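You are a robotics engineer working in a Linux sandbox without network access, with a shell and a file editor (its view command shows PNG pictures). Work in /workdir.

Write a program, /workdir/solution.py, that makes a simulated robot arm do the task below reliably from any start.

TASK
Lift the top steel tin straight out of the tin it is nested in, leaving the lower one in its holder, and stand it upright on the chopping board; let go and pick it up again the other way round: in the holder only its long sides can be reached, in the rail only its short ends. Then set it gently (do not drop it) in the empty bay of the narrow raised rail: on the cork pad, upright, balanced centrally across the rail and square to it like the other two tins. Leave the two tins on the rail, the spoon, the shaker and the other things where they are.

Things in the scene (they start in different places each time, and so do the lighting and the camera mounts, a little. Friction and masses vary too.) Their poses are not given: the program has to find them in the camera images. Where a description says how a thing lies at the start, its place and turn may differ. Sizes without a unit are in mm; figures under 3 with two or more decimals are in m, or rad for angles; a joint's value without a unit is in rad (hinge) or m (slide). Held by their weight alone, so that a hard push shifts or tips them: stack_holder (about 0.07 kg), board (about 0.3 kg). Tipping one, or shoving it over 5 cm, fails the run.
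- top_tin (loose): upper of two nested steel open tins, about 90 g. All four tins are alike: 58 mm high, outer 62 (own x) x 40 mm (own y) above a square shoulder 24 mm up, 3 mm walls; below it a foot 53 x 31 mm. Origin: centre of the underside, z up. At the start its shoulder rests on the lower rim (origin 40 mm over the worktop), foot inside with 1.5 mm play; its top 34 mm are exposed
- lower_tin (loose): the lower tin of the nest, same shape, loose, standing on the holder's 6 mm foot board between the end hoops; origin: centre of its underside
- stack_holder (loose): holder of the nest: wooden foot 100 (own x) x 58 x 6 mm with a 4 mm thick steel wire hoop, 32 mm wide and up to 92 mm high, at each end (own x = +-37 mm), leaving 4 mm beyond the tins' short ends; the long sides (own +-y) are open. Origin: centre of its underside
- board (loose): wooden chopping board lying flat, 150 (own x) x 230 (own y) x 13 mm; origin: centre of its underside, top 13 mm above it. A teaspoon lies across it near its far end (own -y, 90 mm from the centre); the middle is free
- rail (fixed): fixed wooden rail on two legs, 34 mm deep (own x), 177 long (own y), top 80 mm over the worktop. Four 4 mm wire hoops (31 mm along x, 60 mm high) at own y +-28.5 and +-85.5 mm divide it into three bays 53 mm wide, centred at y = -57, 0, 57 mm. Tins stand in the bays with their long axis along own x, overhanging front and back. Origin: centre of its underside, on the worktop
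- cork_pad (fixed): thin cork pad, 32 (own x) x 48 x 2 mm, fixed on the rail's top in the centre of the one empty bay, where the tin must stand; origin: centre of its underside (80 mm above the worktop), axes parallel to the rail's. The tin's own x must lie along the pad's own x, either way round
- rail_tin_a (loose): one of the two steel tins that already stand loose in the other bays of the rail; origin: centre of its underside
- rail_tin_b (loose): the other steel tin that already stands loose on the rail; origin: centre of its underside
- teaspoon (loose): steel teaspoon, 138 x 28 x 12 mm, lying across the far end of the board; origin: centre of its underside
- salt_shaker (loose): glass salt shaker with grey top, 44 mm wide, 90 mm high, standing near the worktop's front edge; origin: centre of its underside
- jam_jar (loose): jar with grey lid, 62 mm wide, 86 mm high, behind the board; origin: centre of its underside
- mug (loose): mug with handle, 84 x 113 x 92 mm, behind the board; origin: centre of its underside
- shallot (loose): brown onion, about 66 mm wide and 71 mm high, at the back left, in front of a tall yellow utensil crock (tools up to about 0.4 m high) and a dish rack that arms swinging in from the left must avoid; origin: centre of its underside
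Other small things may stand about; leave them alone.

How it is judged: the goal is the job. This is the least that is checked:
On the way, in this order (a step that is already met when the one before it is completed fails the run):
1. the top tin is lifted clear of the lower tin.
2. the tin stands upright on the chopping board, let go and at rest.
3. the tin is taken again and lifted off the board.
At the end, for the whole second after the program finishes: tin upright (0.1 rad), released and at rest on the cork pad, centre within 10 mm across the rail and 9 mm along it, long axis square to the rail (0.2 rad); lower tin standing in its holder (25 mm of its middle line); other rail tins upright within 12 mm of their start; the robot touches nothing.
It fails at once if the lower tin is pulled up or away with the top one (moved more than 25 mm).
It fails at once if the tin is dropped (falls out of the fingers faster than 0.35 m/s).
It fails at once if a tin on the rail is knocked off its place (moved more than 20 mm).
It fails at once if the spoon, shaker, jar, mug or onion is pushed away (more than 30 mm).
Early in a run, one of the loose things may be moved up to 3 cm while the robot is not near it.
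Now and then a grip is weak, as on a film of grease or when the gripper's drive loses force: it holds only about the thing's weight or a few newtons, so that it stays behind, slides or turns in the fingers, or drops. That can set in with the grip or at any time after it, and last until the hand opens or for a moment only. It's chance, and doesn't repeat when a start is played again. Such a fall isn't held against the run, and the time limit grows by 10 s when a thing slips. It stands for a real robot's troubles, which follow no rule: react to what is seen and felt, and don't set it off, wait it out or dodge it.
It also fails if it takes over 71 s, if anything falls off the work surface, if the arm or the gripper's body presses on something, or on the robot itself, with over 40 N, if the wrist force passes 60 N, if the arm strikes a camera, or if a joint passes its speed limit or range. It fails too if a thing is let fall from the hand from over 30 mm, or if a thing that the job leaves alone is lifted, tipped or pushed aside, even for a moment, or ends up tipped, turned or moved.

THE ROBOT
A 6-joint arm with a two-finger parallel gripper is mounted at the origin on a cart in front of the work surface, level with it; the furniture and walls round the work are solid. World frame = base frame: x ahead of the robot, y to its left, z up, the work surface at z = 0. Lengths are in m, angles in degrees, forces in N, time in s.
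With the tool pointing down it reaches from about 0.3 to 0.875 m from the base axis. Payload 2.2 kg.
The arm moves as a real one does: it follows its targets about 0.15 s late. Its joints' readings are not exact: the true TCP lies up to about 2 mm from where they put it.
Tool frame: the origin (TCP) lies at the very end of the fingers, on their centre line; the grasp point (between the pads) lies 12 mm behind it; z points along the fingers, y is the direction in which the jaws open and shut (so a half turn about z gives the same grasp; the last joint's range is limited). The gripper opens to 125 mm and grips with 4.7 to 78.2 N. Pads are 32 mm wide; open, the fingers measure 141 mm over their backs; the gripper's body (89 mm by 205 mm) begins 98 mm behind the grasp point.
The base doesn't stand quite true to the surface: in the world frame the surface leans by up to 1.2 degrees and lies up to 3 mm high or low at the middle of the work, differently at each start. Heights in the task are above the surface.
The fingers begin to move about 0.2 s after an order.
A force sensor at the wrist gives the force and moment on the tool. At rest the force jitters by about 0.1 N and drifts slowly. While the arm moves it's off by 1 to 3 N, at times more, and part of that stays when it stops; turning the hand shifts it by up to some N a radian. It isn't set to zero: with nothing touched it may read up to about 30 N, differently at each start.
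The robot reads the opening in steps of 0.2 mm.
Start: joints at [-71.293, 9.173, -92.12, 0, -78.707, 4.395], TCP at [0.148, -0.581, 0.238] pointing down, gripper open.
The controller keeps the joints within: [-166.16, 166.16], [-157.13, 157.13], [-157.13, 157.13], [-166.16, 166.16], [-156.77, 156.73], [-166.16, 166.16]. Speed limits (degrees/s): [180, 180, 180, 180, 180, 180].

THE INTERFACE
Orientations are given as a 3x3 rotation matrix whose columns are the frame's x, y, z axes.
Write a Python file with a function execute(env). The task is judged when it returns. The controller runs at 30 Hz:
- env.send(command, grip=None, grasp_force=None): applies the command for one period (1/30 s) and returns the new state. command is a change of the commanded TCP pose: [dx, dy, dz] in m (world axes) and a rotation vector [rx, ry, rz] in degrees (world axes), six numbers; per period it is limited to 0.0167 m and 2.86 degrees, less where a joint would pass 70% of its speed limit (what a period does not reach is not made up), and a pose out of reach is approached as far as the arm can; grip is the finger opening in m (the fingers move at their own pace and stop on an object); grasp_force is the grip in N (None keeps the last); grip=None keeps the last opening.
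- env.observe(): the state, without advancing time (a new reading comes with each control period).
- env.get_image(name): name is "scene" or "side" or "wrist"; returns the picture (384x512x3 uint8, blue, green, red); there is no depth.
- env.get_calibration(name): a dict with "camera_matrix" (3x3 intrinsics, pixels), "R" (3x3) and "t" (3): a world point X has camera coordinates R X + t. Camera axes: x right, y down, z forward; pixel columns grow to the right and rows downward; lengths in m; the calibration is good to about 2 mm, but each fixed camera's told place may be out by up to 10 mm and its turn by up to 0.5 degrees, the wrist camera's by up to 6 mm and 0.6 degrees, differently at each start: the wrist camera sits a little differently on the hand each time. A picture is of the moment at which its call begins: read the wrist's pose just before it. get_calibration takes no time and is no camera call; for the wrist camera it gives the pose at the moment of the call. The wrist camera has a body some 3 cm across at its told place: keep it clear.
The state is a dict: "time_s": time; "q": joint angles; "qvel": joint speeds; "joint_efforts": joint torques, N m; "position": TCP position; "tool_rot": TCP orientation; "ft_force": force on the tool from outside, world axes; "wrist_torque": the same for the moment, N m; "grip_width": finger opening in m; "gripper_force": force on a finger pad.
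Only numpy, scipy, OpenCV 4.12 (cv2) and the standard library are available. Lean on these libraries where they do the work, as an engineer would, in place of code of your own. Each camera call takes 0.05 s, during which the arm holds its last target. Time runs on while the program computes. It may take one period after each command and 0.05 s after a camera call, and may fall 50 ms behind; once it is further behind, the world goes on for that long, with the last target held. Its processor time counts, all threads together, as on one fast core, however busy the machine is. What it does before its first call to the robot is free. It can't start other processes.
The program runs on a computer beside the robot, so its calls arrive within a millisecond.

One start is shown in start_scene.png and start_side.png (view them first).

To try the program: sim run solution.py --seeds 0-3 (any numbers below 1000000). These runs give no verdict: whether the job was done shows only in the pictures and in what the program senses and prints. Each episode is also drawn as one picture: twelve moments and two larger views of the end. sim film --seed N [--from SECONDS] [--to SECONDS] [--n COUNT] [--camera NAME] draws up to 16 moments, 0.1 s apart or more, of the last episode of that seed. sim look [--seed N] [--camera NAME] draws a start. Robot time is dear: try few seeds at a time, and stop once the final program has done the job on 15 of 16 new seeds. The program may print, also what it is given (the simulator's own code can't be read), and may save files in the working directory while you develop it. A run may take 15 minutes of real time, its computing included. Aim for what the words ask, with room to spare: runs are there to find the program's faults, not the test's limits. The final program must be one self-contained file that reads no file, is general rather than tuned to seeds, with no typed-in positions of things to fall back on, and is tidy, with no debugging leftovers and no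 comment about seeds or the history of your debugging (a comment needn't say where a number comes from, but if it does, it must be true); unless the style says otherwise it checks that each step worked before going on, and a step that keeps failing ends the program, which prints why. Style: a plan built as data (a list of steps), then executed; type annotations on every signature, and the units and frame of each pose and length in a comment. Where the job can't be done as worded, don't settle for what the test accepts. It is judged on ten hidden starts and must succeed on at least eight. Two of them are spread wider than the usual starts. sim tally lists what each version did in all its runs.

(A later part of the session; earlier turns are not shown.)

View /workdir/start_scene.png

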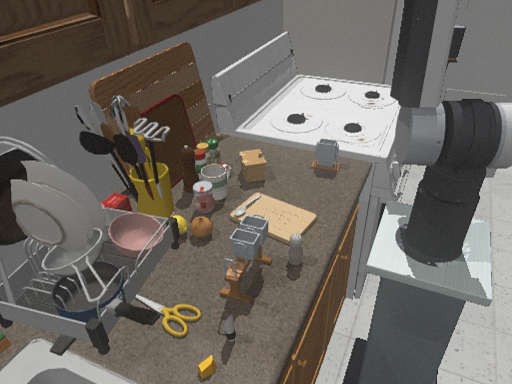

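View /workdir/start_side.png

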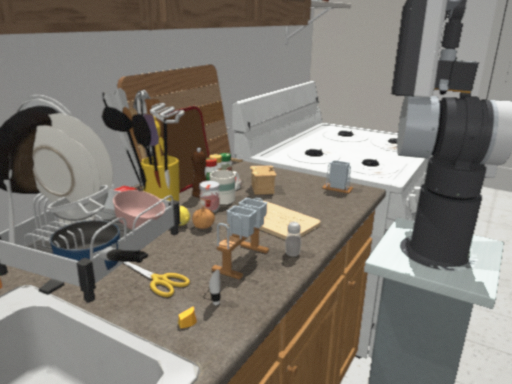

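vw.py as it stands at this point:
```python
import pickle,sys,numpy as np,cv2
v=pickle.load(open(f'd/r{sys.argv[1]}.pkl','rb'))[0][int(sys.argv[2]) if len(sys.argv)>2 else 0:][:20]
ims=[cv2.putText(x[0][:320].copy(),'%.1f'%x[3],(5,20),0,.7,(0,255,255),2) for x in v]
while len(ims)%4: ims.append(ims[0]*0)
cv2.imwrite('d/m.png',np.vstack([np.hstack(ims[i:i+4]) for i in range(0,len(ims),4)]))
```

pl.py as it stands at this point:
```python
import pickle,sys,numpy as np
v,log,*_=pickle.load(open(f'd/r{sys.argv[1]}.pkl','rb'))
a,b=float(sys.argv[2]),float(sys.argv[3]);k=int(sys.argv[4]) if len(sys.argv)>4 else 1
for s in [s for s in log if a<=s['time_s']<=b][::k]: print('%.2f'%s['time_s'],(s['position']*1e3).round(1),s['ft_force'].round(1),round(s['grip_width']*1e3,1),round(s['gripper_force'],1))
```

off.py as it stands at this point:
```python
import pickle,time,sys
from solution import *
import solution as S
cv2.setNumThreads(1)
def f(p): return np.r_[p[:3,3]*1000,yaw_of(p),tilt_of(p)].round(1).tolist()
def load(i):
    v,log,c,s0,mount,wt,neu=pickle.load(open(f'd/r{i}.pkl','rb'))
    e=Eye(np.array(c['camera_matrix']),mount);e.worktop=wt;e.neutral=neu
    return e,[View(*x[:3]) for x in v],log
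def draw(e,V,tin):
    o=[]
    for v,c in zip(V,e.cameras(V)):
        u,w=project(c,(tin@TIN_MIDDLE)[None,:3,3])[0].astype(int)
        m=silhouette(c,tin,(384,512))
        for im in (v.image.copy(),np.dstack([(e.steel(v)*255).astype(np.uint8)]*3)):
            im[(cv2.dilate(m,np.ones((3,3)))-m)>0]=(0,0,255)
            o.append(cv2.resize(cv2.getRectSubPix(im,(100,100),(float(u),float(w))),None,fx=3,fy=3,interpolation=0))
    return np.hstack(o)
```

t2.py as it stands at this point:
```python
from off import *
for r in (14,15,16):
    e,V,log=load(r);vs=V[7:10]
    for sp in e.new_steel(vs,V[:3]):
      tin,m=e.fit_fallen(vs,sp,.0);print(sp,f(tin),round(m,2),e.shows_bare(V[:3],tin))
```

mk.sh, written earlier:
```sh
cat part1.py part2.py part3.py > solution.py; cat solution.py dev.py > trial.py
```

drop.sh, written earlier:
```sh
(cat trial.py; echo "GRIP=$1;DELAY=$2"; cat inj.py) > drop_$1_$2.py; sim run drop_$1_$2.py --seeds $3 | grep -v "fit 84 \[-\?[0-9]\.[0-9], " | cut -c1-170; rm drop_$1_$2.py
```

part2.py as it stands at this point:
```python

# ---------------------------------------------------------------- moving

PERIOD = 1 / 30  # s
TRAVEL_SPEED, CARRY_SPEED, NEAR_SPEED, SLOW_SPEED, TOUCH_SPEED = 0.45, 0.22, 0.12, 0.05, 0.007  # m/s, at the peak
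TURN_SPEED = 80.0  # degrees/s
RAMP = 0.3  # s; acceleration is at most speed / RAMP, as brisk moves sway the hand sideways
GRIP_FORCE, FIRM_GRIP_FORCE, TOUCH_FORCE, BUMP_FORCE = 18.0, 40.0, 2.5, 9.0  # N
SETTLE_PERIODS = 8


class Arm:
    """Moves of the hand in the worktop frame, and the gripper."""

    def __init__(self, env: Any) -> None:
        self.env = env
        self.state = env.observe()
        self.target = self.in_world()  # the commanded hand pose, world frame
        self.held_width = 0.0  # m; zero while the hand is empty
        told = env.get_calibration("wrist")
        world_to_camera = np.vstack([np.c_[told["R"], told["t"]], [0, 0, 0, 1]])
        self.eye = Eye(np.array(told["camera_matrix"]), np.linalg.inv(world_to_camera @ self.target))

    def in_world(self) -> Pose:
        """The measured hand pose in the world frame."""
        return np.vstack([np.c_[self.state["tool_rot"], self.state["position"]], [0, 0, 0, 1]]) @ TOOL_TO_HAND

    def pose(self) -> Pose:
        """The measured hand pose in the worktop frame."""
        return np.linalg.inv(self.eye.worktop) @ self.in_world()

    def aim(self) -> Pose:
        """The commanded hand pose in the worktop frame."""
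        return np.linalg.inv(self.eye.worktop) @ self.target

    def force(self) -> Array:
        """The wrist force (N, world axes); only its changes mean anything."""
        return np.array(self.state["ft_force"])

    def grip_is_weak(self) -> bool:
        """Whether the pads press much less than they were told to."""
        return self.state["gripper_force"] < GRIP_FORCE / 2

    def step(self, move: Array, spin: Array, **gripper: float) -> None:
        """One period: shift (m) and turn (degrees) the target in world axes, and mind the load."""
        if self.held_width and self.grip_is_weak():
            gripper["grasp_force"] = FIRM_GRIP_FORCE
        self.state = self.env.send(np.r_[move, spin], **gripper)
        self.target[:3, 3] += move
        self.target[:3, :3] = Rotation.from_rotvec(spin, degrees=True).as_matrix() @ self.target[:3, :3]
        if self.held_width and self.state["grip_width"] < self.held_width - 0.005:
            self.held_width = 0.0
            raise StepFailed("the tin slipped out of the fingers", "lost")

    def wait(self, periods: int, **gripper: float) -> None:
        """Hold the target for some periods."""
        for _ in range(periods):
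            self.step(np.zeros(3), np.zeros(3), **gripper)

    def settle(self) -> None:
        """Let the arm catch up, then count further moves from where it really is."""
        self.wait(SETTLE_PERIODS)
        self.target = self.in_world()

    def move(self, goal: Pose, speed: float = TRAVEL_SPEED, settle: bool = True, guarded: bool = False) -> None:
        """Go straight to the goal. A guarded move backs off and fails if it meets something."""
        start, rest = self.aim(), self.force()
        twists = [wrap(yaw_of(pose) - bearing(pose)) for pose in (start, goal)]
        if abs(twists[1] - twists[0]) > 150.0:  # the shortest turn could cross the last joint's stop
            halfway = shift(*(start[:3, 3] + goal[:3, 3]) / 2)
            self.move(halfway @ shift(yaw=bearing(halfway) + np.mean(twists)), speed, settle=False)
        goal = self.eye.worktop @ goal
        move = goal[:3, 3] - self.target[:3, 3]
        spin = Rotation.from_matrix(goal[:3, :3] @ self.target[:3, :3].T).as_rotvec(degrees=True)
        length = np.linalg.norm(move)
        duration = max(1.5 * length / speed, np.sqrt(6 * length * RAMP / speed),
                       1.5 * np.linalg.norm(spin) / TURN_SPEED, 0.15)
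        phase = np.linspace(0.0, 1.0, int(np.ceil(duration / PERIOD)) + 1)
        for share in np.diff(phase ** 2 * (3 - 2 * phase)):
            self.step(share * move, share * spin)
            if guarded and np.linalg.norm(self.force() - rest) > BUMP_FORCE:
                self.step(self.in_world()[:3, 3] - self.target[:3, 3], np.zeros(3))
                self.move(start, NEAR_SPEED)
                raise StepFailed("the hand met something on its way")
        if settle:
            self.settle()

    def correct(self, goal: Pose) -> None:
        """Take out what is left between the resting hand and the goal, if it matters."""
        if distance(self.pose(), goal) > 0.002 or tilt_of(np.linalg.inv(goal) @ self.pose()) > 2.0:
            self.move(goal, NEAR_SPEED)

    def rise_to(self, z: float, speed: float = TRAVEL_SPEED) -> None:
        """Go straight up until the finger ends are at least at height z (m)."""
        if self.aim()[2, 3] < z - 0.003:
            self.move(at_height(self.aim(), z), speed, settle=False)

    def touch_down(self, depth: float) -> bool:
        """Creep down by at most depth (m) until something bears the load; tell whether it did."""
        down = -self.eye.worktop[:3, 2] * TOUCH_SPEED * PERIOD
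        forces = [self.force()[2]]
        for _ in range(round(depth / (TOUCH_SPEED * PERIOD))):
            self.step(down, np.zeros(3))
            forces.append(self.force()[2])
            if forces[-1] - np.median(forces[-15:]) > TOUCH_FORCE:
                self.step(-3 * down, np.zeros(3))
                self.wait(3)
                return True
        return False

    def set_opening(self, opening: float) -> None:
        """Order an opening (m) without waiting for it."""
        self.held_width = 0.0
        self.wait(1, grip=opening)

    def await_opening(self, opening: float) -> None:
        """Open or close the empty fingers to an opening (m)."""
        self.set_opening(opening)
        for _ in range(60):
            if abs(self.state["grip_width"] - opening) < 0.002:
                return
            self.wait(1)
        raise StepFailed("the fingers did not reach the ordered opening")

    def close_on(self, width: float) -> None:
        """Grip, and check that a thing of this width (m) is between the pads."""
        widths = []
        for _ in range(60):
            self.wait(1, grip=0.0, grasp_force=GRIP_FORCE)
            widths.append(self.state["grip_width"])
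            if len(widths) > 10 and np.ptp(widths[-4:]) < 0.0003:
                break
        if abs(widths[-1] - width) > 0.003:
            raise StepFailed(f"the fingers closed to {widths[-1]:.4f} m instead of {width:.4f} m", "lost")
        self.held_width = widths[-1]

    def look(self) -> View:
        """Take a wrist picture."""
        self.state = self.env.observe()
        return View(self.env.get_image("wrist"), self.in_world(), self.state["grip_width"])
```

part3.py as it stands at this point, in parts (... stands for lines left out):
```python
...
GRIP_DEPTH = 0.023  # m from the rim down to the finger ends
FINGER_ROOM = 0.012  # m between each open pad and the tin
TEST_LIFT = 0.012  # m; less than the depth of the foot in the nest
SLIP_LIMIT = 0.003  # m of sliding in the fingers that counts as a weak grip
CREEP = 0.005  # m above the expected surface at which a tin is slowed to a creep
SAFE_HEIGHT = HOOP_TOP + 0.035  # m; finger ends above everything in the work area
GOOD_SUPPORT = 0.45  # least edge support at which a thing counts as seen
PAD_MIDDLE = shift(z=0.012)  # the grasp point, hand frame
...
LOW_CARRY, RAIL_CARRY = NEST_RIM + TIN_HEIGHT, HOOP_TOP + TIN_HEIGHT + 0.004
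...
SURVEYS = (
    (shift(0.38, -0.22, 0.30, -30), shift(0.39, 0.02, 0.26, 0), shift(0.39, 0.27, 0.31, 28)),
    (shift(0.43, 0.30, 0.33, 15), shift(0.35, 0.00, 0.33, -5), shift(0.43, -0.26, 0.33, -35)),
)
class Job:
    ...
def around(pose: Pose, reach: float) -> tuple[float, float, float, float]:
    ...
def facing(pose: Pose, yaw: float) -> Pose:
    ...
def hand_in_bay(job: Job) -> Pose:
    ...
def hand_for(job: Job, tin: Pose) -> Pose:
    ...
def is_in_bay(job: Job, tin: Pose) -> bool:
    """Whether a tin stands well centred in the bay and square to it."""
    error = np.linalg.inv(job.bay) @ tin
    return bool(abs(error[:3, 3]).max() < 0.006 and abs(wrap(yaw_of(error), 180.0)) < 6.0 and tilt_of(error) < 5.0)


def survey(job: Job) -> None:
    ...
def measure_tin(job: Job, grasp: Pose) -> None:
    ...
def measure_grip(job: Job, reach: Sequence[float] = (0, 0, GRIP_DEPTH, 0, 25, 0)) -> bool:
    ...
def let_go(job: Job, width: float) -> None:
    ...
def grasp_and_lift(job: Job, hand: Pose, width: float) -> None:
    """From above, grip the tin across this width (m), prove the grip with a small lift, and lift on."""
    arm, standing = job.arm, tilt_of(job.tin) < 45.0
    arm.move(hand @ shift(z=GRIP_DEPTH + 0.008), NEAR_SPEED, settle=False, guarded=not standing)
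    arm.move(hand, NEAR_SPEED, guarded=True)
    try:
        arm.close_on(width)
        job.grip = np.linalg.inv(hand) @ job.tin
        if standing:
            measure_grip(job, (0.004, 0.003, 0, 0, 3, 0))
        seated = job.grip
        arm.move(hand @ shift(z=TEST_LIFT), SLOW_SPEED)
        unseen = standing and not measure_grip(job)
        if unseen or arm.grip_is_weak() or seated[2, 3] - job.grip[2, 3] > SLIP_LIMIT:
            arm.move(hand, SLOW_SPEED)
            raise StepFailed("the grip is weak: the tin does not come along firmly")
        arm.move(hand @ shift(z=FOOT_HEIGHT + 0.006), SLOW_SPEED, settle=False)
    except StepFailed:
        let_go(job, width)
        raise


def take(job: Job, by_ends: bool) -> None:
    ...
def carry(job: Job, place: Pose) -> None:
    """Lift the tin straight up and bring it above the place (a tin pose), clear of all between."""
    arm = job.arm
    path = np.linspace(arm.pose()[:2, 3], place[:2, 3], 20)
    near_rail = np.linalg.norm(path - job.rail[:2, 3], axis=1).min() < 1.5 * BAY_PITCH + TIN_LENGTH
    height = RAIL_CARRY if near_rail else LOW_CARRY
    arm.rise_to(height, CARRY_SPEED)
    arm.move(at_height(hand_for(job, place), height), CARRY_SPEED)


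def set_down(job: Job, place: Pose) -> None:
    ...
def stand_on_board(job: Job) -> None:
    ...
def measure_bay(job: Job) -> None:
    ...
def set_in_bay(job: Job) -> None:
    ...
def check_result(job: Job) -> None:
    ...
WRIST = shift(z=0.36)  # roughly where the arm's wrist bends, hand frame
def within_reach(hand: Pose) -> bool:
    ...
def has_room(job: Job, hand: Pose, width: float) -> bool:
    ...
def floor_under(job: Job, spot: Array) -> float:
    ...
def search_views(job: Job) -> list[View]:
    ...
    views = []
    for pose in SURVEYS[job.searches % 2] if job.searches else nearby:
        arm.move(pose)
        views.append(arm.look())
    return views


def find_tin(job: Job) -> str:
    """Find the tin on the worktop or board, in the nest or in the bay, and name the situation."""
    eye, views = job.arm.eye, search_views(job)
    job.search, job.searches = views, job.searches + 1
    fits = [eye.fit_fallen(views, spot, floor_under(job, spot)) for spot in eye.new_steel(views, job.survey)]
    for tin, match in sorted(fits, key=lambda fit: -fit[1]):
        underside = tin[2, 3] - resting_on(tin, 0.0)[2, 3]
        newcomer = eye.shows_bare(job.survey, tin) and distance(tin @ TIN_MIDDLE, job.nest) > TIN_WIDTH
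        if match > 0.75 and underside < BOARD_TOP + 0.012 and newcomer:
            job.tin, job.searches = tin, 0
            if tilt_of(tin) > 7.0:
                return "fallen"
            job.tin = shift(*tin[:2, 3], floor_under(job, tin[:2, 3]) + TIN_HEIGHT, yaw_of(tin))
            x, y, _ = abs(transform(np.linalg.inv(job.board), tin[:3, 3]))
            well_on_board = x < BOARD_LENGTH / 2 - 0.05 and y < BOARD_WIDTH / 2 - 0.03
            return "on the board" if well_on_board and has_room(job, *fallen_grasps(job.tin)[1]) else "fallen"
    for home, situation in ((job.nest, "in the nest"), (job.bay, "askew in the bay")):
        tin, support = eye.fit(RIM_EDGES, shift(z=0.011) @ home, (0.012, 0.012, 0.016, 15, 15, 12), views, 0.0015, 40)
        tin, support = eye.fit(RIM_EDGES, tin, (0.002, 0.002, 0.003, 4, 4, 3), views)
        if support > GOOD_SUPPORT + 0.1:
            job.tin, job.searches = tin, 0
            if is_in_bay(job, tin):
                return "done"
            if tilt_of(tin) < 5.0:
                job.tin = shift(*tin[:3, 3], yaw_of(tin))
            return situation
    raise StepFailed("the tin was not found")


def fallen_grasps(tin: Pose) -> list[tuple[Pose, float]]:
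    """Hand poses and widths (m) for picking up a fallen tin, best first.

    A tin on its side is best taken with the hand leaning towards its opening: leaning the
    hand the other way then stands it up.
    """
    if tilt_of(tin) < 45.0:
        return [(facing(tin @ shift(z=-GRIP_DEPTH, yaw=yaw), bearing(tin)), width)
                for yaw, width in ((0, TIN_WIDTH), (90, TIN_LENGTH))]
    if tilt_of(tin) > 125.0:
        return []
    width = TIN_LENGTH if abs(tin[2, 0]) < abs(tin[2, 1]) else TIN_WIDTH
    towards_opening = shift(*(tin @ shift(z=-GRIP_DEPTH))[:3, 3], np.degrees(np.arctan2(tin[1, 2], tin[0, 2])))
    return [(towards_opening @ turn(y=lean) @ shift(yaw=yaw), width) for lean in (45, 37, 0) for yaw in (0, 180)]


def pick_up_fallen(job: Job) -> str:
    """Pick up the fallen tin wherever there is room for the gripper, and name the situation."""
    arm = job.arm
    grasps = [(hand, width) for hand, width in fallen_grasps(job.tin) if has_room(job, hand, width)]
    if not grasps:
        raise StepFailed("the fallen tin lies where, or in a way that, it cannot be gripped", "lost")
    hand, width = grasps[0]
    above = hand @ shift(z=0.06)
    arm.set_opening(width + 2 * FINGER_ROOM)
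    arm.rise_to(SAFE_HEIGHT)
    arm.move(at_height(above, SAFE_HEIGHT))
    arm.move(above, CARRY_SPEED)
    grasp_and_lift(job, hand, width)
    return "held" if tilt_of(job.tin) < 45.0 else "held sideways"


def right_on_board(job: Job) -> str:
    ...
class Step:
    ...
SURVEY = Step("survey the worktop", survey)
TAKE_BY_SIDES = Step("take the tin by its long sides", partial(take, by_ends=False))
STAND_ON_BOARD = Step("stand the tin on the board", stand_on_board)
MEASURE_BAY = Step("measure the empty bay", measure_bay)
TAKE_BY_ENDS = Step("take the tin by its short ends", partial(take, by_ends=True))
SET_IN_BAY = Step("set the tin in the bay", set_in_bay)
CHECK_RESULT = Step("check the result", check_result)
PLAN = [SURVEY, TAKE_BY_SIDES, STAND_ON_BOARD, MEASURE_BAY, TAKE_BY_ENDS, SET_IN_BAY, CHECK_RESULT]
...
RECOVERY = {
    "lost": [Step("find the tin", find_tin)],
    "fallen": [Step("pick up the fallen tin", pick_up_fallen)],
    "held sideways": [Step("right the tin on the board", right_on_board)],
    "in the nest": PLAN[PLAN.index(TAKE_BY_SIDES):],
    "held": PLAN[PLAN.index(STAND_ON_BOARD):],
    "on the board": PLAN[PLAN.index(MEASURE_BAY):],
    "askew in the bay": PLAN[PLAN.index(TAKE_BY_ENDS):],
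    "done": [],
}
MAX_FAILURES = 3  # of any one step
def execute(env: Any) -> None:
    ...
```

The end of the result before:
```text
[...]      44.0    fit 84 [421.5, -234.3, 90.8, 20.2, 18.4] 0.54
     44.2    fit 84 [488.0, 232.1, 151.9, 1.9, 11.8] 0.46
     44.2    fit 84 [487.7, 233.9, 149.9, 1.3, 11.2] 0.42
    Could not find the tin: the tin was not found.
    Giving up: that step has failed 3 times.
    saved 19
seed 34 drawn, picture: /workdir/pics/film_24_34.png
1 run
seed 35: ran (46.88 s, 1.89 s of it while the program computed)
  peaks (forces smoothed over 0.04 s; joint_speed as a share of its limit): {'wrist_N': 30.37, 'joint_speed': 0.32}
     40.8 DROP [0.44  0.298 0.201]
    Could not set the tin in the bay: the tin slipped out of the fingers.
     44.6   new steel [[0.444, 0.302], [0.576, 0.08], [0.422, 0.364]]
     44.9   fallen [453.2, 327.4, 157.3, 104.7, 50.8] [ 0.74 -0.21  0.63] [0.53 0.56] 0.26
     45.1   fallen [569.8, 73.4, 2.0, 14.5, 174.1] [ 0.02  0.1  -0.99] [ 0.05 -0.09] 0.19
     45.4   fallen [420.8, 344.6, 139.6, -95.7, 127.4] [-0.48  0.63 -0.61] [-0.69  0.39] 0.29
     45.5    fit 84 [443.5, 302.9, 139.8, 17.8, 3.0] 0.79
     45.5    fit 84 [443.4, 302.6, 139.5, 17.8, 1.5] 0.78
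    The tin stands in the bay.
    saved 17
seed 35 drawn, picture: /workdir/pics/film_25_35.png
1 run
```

```bash
cd /workdir; cat c.txt | head -32;  python3 vw.py 19 14; cp d/m.png d/m2.png; python3 vw.py 17 0
```

View /workdir/d/m2.png

View /workdir/d/m.png

```text
seed 35: ran (46.88 s, 1.89 s of it while the program computed)
  peaks (forces smoothed over 0.04 s; joint_speed as a share of its limit): {'wrist_N': 30.37, 'joint_speed': 0.32}
  printed:
      4.7   cal [84.5, -8.9, 204.2, -90.2, 165.4] [0.0, 0.0, -1.8, 0.0, 0.5]
      5.0   bay [438.1, 299.8, 140.0, 12.1, 0.0] 0.92
      5.4   board [466.0, -22.0, 13.0, -6.0, 0.0] 0.85
      7.7    fit 84 [523.6, -270.7, 98.4, 20.5, 0.0] 0.79
      8.5    fit 84 [523.4, -270.8, 96.7, 20.4, 0.0] 0.74
      8.5    fit 84 [523.4, -270.7, 96.7, 20.2, 0.0] 0.71
     10.6   closed 0.04 18.0 [523.7, -270.9, 73.5, 20.2, 0.0]
     12.5   lifted [523.4, -270.7, 73.7, 20.2, 0.0] 0.04 [ -23.   15. -101.    0.  -64.  -44.]
     15.2   board [466.0, -22.0, 13.0, 0.0, 0.0] 0.56
     18.6   touch True [455.8, -21.1, 46.5, -6.0, 0.0]
     23.0    fit 80 [438.5, 299.7, 140.0, 12.1, 0.0] 0.71
     24.4    fit 84 [456.1, -22.9, 70.0, -6.1, 0.0] 0.83
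     25.3    fit 84 [456.1, -22.5, 68.8, -6.2, 0.0] 0.79
     25.3    fit 84 [456.2, -22.5, 68.8, -6.0, 0.0] 0.77
     27.4   closed 0.0619 18.0 [455.8, -22.3, 45.1, 84.0, 0.0]
    Could not take the tin by its short ends: the grip is weak: the tin does not come along firmly.
     32.2    fit 84 [459.3, -22.8, 69.4, -5.9, 0.0] 0.84
     33.1    fit 84 [459.4, -22.6, 69.2, -6.1, 0.0] 0.8
     33.1    fit 84 [459.4, -22.6, 69.2, -6.1, 0.0] 0.78
     35.2   closed 0.0619 18.0 [459.1, -22.3, 45.5, 83.9, 0.0]
     37.1   lifted [459.4, -22.6, 46.2, 83.9, 0.0] 0.062 [   2.   -1. -122.    1.  -59.  -82.]
     40.8 DROP [0.44  0.298 0.201]
    Could not set the tin in the bay: the tin slipped out of the fingers.
     44.6   new steel [[0.444, 0.302], [0.576, 0.08], [0.422, 0.364]]
     44.9   fallen [453.2, 327.4, 157.3, 104.7, 50.8] [ 0.74 -0.21  0.63] [0.53 0.56] 0.26
     45.1   fallen [569.8, 73.4, 2.0, 14.5, 174.1] [ 0.02  0.1  -0.99] [ 0.05 -0.09] 0.19
     45.4   fallen [420.8, 344.6, 139.6, -95.7, 127.4] [-0.48  0.63 -0.61] [-0.69  0.39] 0.29
     45.5    fit 84 [443.5, 302.9, 139.8, 17.8, 3.0] 0.79
     45.5    fit 84 [443.4, 302.6, 139.5, 17.8, 1.5] 0.78
```

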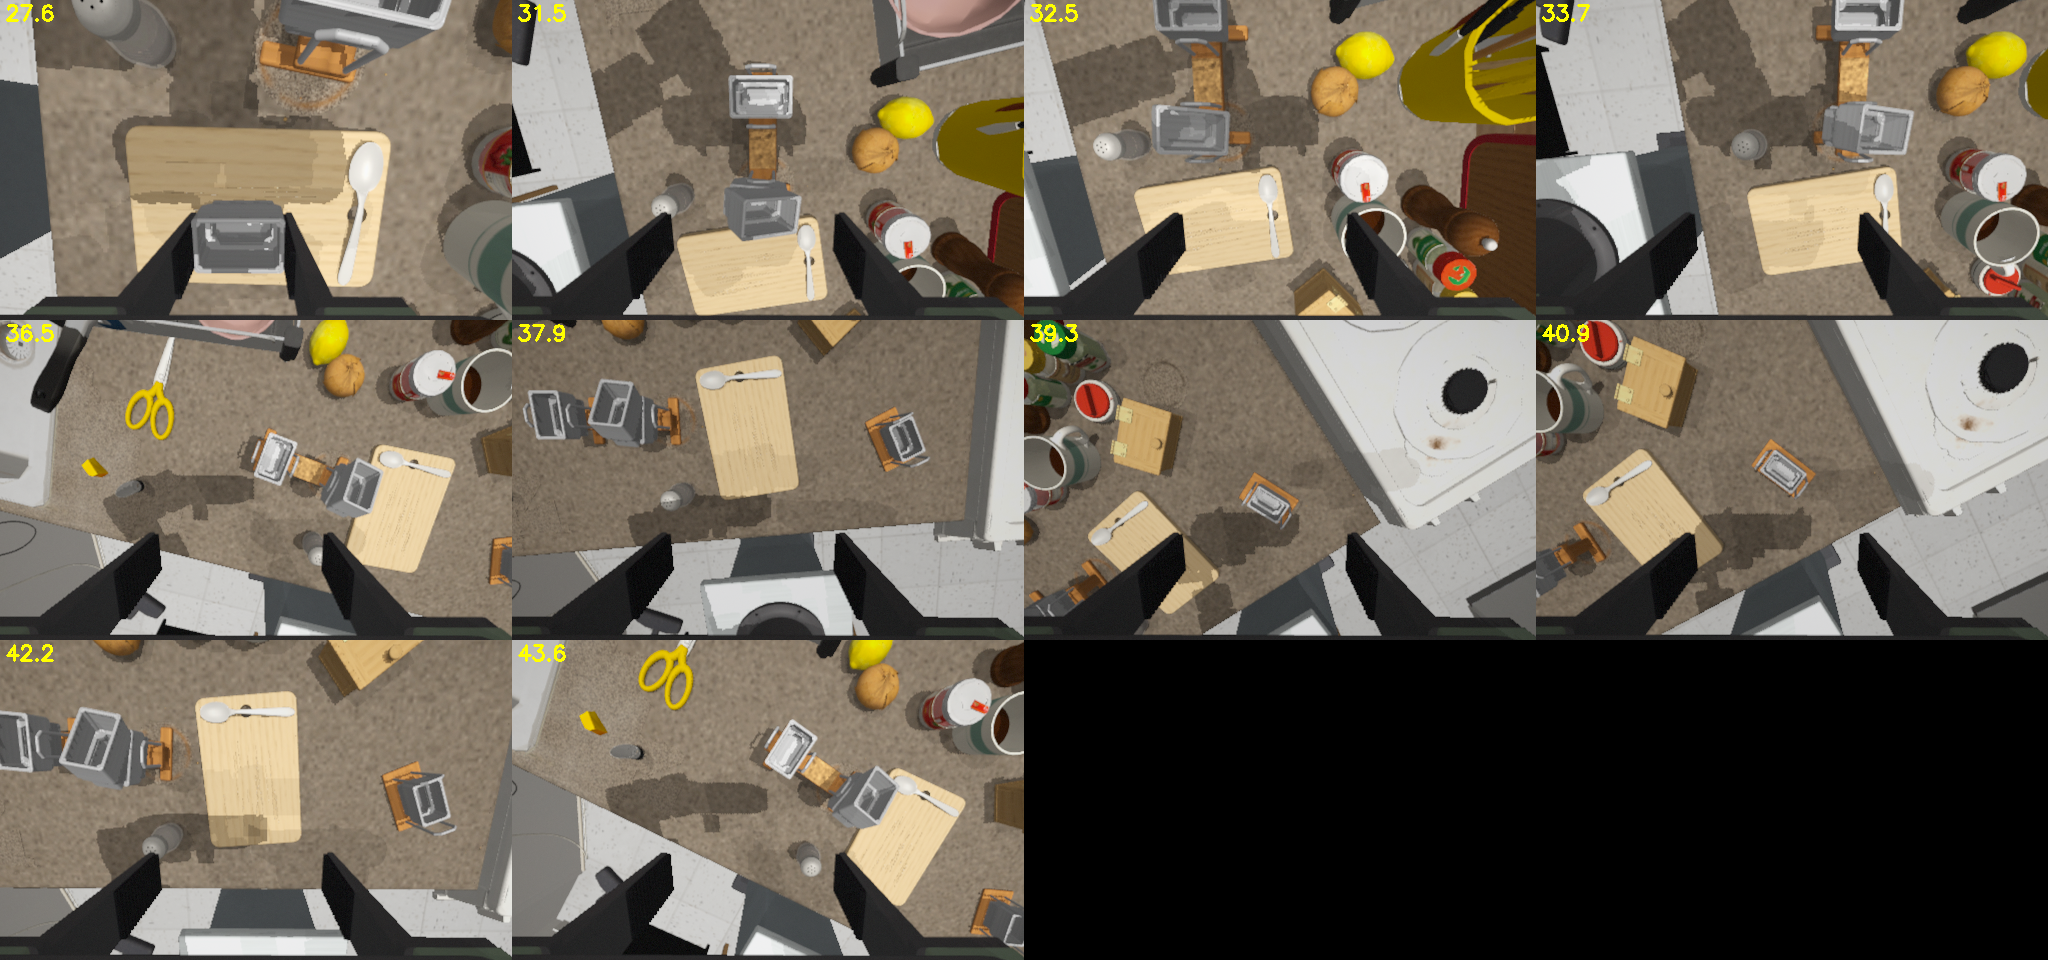

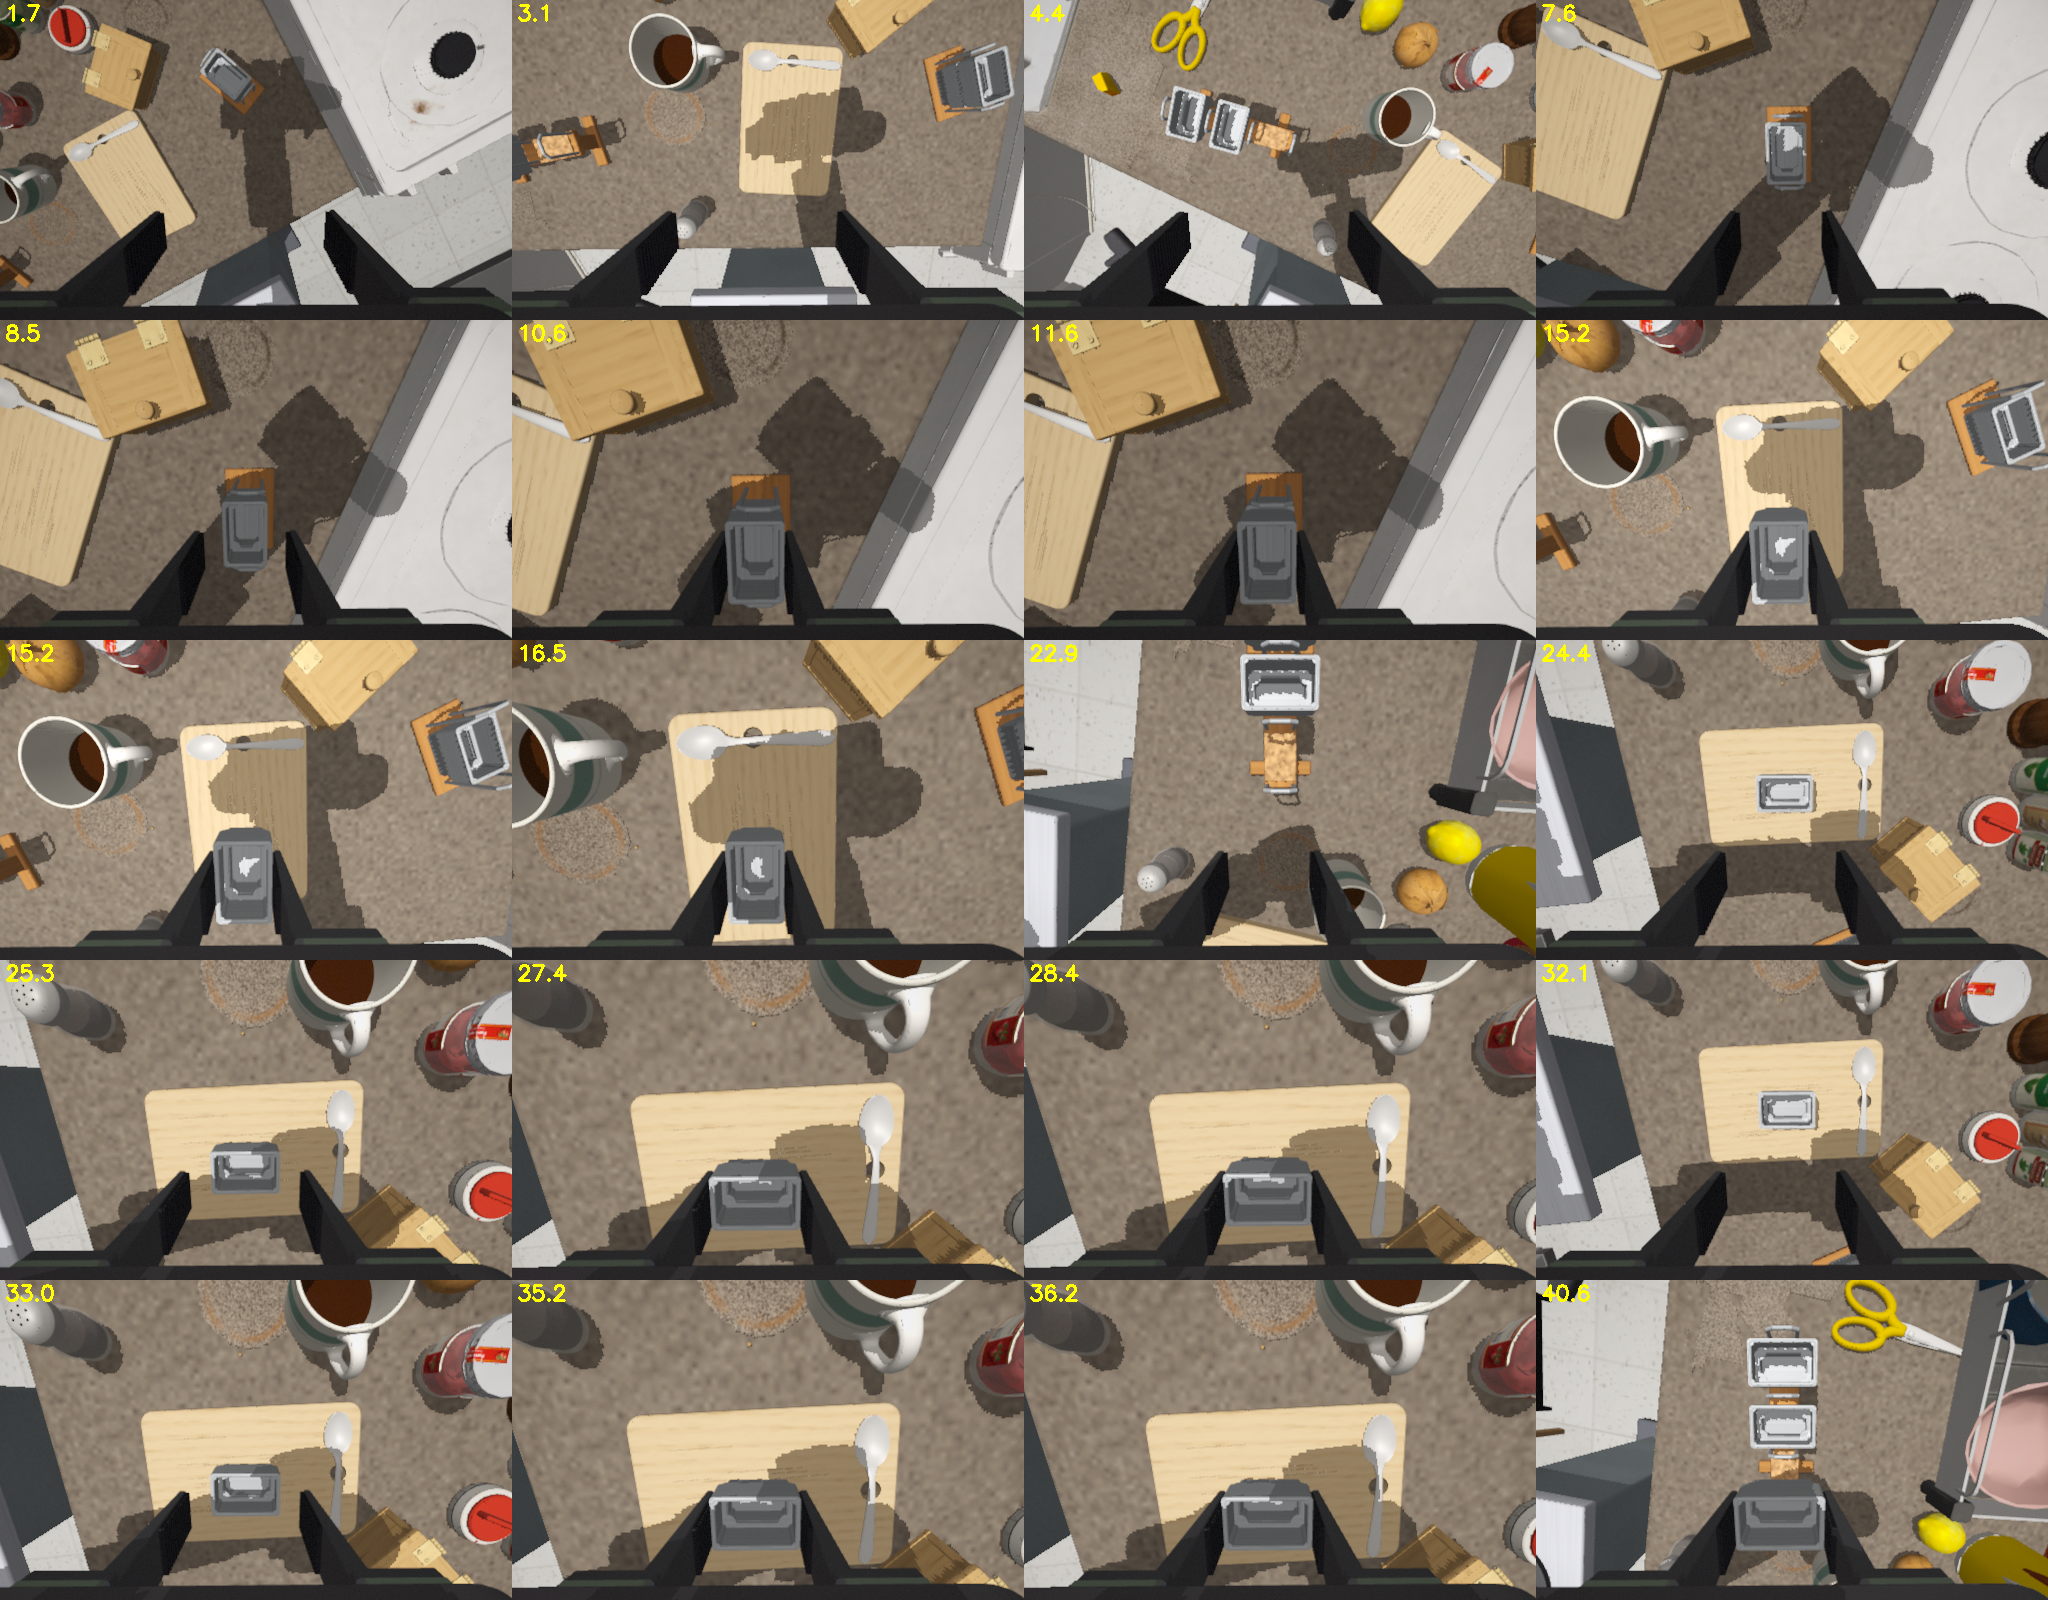

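```bash
cd /workdir; python3 pl.py 17 27.4 29.9 3; cat > t2.py <<'E'
from off import *
e,V,log=load(19);vs=V[15:18]
c=shift(.476,.163,.14,-6)
for y in (0,.057):
  for gap,eff in ((.0015,60),(.002,60),(.002,120)):
    t=time.time();tin,s=e.fit(RIM_EDGES,c@shift(0,y,.045),(.025,.025,.02,30,30,20),vs,gap,eff)
    tin,s2=e.fit(RIM_EDGES,tin,(.004,.004,.005,8,8,6),vs,effort=20);print(y,gap,eff,f(tin),round(s,2),round(s2,2),round(time.time()-t,2))
E
python3 t2.py
```

```text
27.40 [456.  -22.7  41.7] [-4.2  3.2 -1.1] 61.9 18.0
27.55 [456.  -22.6  41.6] [-4.4  3.2 -0.5] 62.1 11.5
27.65 [456.  -22.7  41.6] [-4.3  3.2 -1.1] 62.1 7.5
27.75 [455.6 -22.7  41.7] [-4.1  3.  -2.4] 62.1 7.4
27.85 [454.4 -22.6  43.2] [-4.5  3.2 -2.7] 62.1 7.4
27.95 [454.1 -22.6  45.7] [-4.6  3.3 -2.6] 62.1 7.4
28.05 [455.  -22.5  48.9] [-4.3  2.9 -3.1] 61.9 40.0
28.15 [455.7 -22.5  51.6] [-4.6  3.1 -2.3] 61.9 40.0
28.25 [456.  -22.5  53.2] [-4.   3.1 -2.8] 61.9 40.0
28.35 [456.  -22.4  53.7] [-4.1  3.2 -2.5] 61.9 40.0
28.45 [455.9 -22.5  53.8] [-4.4  3.2 -2.7] 61.9 40.0
28.60 [456.  -22.5  53.9] [-4.3  3.1 -2.7] 61.9 40.0
28.70 [455.9 -22.5  53.8] [-4.5  3.4 -2.6] 61.9 40.0
28.80 [456.5 -22.7  53.2] [-4.5  3.6 -2. ] 61.9 40.0
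28.90 [457.5 -22.8  51.4] [-3.9  3.3 -2.4] 61.9 40.0
29.00 [457.7 -22.9  48.7] [-3.5  2.4 -3.1] 61.9 40.0
29.10 [458.7 -23.   47.7] [-5.6  3.7 16.2] 61.9 40.0
29.20 [458.8 -23.   47.7] [-8.6  5.2 24.7] 61.9 40.0
29.30 [459.  -23.2  47.7] [-9.2  5.3 27.8] 61.9 40.0
29.40 [459.  -23.2  47.7] [-9.6  5.3 28.5] 61.9 40.0
29.50 [459.  -23.2  47.7] [-9.7  5.  28.7] 61.9 40.0
29.60 [459.1 -23.2  47.7] [-9.7  5.3 28.6] 61.9 40.0
29.70 [458.2 -23.   44. ] [-6.4  4.5 -2.8] 71.1 0.0
29.80 [457.2 -23.2  42.8] [-2.8  3.5 -1.6] 84.1 0.0
29.90 [456.6 -23.2  42.5] [-4.1  3.8 -2.1] 85.7 0.0
0 0.0015 60 [492.0, 166.5, 179.2, -10.4, 30.4] 0.76 0.74 0.81
0 0.002 60 [491.9, 166.5, 179.2, -10.4, 30.3] 0.76 0.74 0.84
0 0.002 120 [492.0, 166.5, 179.2, -10.4, 30.3] 0.76 0.74 2.12
0.057 0.0015 60 [488.4, 233.0, 174.4, -6.6, 18.7] 0.42 0.38 1.07
0.057 0.002 60 [504.0, 239.9, 176.5, 17.2, 18.4] 0.47 0.38 1.15
0.057 0.002 120 [503.8, 238.2, 177.8, 17.7, 21.0] 0.47 0.38 2.1
```

```bash
cd /workdir; python3 - <<'E'
s=open('part2.py').read()
s=s.replace('''        if self.held_width and self.grip_is_weak():
            gripper["grasp_force"] = FIRM_GRIP_FORCE
''','').replace("GRIP_FORCE, FIRM_GRIP_FORCE, TOUCH_FORCE, BUMP_FORCE = 18.0, 40.0, 2.5, 9.0","GRIP_FORCE, TOUCH_FORCE, BUMP_FORCE = 18.0, 2.5, 9.0")
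open('part2.py','w').write(s)
s=open('part3.py').read()
s=s.replace('''        if unseen or arm.grip_is_weak() or seated[2, 3] - job.grip[2, 3] > SLIP_LIMIT:
            arm.move(hand, SLOW_SPEED)
''','''        slide = seated[2, 3] - job.grip[2, 3]
        if unseen or arm.grip_is_weak() or slide > SLIP_LIMIT:
            if standing and not unseen:
                arm.move(hand @ shift(z=min(slide + 0.003, TEST_LIFT)), SLOW_SPEED)
            arm.touch_down(max(arm.pose()[2, 3] - hand[2, 3] - slide + 0.001, 0.0))
''')
s=s.replace('''    return bool(abs(error[:3, 3]).max() < 0.006 and abs(wrap(yaw_of(error), 180.0)) < 6.0 and tilt_of(error) < 5.0)''','''    centred = np.all(abs(error[:3, 3]) < (0.004, 0.004, 0.006))
    return bool(centred and abs(wrap(yaw_of(error), 180.0)) < 5.0 and tilt_of(error) < 5.0)''')
a=s.index("def find_tin(");b=s.index("def fallen_grasps")
s=s[:a]+'''def find_on_floor(job: Job) -> Pose | None:
    """The tin, if the search's views show it on the worktop or the board with its sides to be gripped."""
    eye = job.arm.eye
    fits = [eye.fit_fallen(job.search, spot, floor_under(job, spot)) for spot in eye.new_steel(job.search, job.survey)]
    for tin, match in sorted(fits, key=lambda fit: -fit[1]):
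        underside = tin[2, 3] - resting_on(tin, 0.0)[2, 3]
        newcomer = eye.shows_bare(job.survey, tin) and distance(tin @ TIN_MIDDLE, job.nest) > TIN_WIDTH
        if match > 0.8 and underside < BOARD_TOP + 0.012 and newcomer and tilt_of(tin) < 125.0:
            level = shift(*tin[:2, 3], floor_under(job, tin[:2, 3]) + TIN_HEIGHT, yaw_of(tin))
            return level if tilt_of(tin) < 7.0 else tin
    return None


def find_raised(job: Job) -> Pose | None:
    """The tin, if the search's views show its rim in or on the nest or the rail, near where it fell."""
    eye = job.arm.eye
    seated, perched = (0.012, 0.012, 0.016, 15, 15, 12), (0.025, 0.025, 0.02, 35, 35, 20)
    places = [(job.nest @ shift(z=0.011), seated), (job.bay @ shift(z=0.011), seated),
              (job.nest @ shift(z=0.03), perched)]
    places += [(job.rail @ shift(y=i * BAY_PITCH, z=0.045), perched) for i in (-1, 0, 1)]
    for place, reach in places:
        if distance(place, job.tin) < 0.1:
            tin, _ = eye.fit(RIM_EDGES, place, reach, job.search, gap=0.0016, effort=50)
            tin, support = eye.fit(RIM_EDGES, tin, (0.003, 0.003, 0.004, 6, 6, 4), job.search)
            if support > 0.6:
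                return shift(*tin[:3, 3], yaw_of(tin)) if tilt_of(tin) < 5.0 else tin
    return None


def find_tin(job: Job) -> str:
    """Find the tin again, and name the situation."""
    job.search = search_views(job)
    job.searches += 1
    tin = find_on_floor(job)
    tin = find_raised(job) if tin is None else tin
    if tin is None:
        raise StepFailed("the tin is nowhere to be seen, or lies upside down")
    job.tin, job.searches = tin, 0
    if is_in_bay(job, tin):
        return "done"
    if distance(tin, job.nest) < 0.02 and tilt_of(tin) < 5.0:
        return "in the nest"
    if distance(tin, job.bay) < 0.02 and tilt_of(tin) < 5.0 and tin[2, 3] < RAIL_RIM + 0.01:
        return "askew in the bay"
    x, y, _ = abs(transform(np.linalg.inv(job.board), tin[:3, 3]))
    well_on_board = tilt_of(tin) < 5.0 and x < BOARD_LENGTH / 2 - 0.05 and y < BOARD_WIDTH / 2 - 0.03
    return "on the board" if well_on_board and has_room(job, *fallen_grasps(tin)[1]) else "fallen"


'''+s[b:]
s=s.replace('''    if tilt_of(tin) > 125.0:
        return []
''','')
s=s.replace('''    arm.move(at_height(above, SAFE_HEIGHT))
''','''    arm.move(at_height(above, max(SAFE_HEIGHT, job.tin[2, 3] + 0.045)))
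''')
s=s.replace("the fallen tin lies where, or in a way that, it cannot be gripped","there is no room for the gripper where the tin lies")
s=s.replace('''    height = RAIL_CARRY if near_rail else LOW_CARRY
''','''    height = max(RAIL_CARRY if near_rail else LOW_CARRY, job.tin[2, 3] + 0.04)
''')
open('part3.py','w').write(s)
E
sh mk.sh; sh drop.sh 2 1.8 34 > a.txt & sh drop.sh 2 1.4 36 > b.txt & sh drop.sh 1 0.8 37 > c.txt; wait; for f in a b c; do head -2 $f.txt; grep Could $f.txt | head -1; sed -n '/DROP/,$p' $f.txt; done
```

```text
seed 34: ran (45.25 s, 4.88 s of it while the program computed)
  peaks (forces smoothed over 0.04 s; joint_speed as a share of its limit): {'wrist_N': 6.51, 'joint_speed': 0.36}
    Could not set the tin in the bay: the tin slipped out of the fingers.
     30.3 DROP [0.46  0.106 0.197]
    Could not set the tin in the bay: the tin slipped out of the fingers.
     33.7   new steel [[0.472, 0.156], [0.49, 0.292]]
     34.1   fallen [469.1, 175.7, 129.6, -7.1, 149.2] [-0.45  0.25 -0.86] [-0.48 -0.17] 0.79
     34.5   fallen [519.0, 275.6, 114.7, 118.0, 90.6] [ 1.   -0.05 -0.01] [-1.    0.02] 0.59
     34.9    fit 84 [475.3, 231.6, 135.3, -1.4, 13.9] 0.42
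     34.9    fit 84 [475.2, 232.2, 134.1, -2.8, 10.6] 0.37
     35.2    fit 84 [492.0, 166.6, 179.5, -11.1, 30.5] 0.77
     35.2    fit 84 [492.0, 166.5, 179.2, -10.4, 30.4] 0.74
    Could not pick up the fallen tin: there is no room for the gripper where the tin lies.
     38.3   new steel [[0.478, 0.308], [0.47, 0.166]]
     38.5   fallen [477.2, 283.1, 60.5, -4.4, 157.4] [-0.38 -0.08 -0.92] [-0.37  0.1 ] 0.82
     38.9   fallen [501.4, 155.2, 137.5, -160.1, 117.6] [ 0.81 -0.37 -0.46] [-0.81 -0.36] 0.66
     39.2    fit 84 [481.3, 211.2, 136.0, -5.6, 4.7] 0.42
     39.3    fit 84 [482.0, 211.5, 133.4, -6.5, 8.6] 0.37
     39.5    fit 84 [492.0, 166.4, 179.2, -9.7, 30.5] 0.79
     39.5    fit 84 [492.0, 166.3, 178.4, -10.2, 30.3] 0.76
    Could not pick up the fallen tin: there is no room for the gripper where the tin lies.
     42.7   new steel [[0.478, 0.308], [0.47, 0.166]]
     42.9   fallen [487.4, 277.0, 120.5, -7.6, 22.2] [-0.17 -0.34  0.93] [0.13 0.36] 0.89
     43.3   fallen [465.7, 160.2, 128.3, -23.5, 142.4] [-0.56 -0.23 -0.79] [-0.47  0.38] 0.64
     43.5    fit 84 [491.5, 210.2, 138.6, -5.3, 14.3] 0.41
     43.6    fit 84 [491.5, 210.6, 139.9, -6.0, 15.0] 0.35
     43.9    fit 84 [492.0, 166.2, 179.2, -10.0, 30.6] 0.79
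     43.9    fit 84 [491.9, 166.3, 178.4, -10.1, 30.3] 0.76
    Could not pick up the fallen tin: there is no room for the gripper where the tin lies.
    Giving up: that step has failed 3 times.
    saved 21
seed 34 drawn, picture: /workdir/pics/film_28_34.png
1 run
seed 36: ran (44.43 s, 3.66 s of it while the program computed)
  peaks (forces smoothed over 0.04 s; joint_speed as a share of its limit): {'wrist_N': 5.46, 'joint_speed': 0.37}
    Could not set the tin in the bay: the tin slipped out of the fingers.
     30.5 DROP [0.436 0.037 0.201]
    Could not set the tin in the bay: the tin slipped out of the fingers.
     34.0   new steel [[0.49, 0.122], [0.434, 0.214], [0.678, -0.074]]
     34.2   fallen [467.9, 103.6, 27.9, -50.5, 79.0] [-0.78 -0.6   0.19] [0.15 0.97] 0.97
     34.7   fallen [434.9, 196.9, 136.9, 12.1, 0.7] [-0.01  0.    1.  ] [ 0.01 -0.  ] 0.68
     34.9   fallen [560.4, 46.1, 170.0, 175.8, 74.8] [-0.62  0.74  0.26] [-0.93  0.25] 0.44
    Could not pick up the fallen tin: there is no room for the gripper where the tin lies.
     38.1   new steel [[0.49, 0.122], [0.426, 0.22], [0.554, 0.268]]
     38.5   fallen [468.1, 103.5, 27.3, -50.2, 78.7] [-0.77 -0.6   0.2 ] [0.16 0.97] 0.97
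     38.9   fallen [434.8, 198.0, 136.7, 12.2, 1.2] [0.02 0.01 1.  ] [-0.02 -0.01] 0.53
     39.0   fallen [560.2, 250.6, -1.1, -37.4, 165.5] [-0.24 -0.08 -0.97] [-0.14  0.21] 0.76
    Could not pick up the fallen tin: there is no room for the gripper where the tin lies.
     42.2   new steel [[0.49, 0.122], [0.426, 0.22], [0.554, 0.268]]
     42.5   fallen [467.8, 103.8, 27.8, -50.6, 79.1] [-0.77 -0.61  0.19] [0.11 0.98] 0.96
     42.9   fallen [435.4, 198.6, 90.9, 11.7, 176.4] [ 0.06  0.   -1.  ] [0.06 0.01] 0.52
     43.1   fallen [588.7, 239.3, 24.1, -140.6, 95.3] [ 0.89 -0.45 -0.09] [-0.97 -0.2 ] 0.75
    Could not pick up the fallen tin: there is no room for the gripper where the tin lies.
    Giving up: that step has failed 3 times.
    saved 22
seed 36 drawn, picture: /workdir/pics/film_29_36.png
1 run
seed 37: ran (49.19 s, 1.36 s of it while the program computed)
  peaks (forces smoothed over 0.04 s; joint_speed as a share of its limit): {'wrist_N': 5.34, 'joint_speed': 0.68}
    Could not stand the tin on the board: the tin slipped out of the fingers.
     13.1 DROP [ 0.538 -0.223  0.157]
    Could not stand the tin on the board: the tin slipped out of the fingers.
     16.9   new steel [[0.49, -0.158], [0.678, 0.13], [0.34, 0.228]]
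     17.1   fallen [485.6, -130.1, 23.8, -171.8, 80.7] [-0.14  0.98  0.16] [0.03 0.99] 0.97
     17.1   fallen [0.0, 0.0, 0.0, 0.0, 0.0] [0. 0. 1.] [0. 0.] 0.0
     17.3   fallen [338.2, 228.3, -20.5, 112.5, 161.8] [-0.17  0.27 -0.95] [ 0.31 -0.05] 0.7
     22.8   closed 0.0623 18.0 [488.4, -152.6, 19.4, 98.1, 45.0]
     24.6   lifted [488.8, -152.6, 20.1, 98.0, 45.0] 0.062 [  21.   17. -128.  -52.  -62.  -40.]
     30.8   touch True [465.7, 48.6, 51.7, 103.4, 35.7]
     33.9    fit 80 [528.9, 255.1, 140.0, -12.9, 0.0] 0.84
     35.1    fit 84 [468.7, 40.9, 68.2, 13.5, 0.0] 0.82
     36.0    fit 84 [468.6, 41.2, 68.7, 13.6, 0.0] 0.79
     36.0    fit 84 [468.6, 41.4, 68.7, 13.6, 0.0] 0.78
     38.1   closed 0.0619 18.0 [468.1, 41.8, 44.9, 103.6, 0.1]
     40.0   lifted [468.6, 41.4, 45.7, 103.6, 0.0] 0.062 [  12.    0. -121.   -1.  -59.  -91.]
     46.4   touch True [529.2, 256.3, 114.3, 77.1, 0.0]
     47.9    fit 84 [529.1, 256.5, 140.0, -12.5, 0.0] 0.79
    The tin stands in the bay.
    saved 20
seed 37 drawn, picture: /workdir/pics/film_27_37.png
1 run
```

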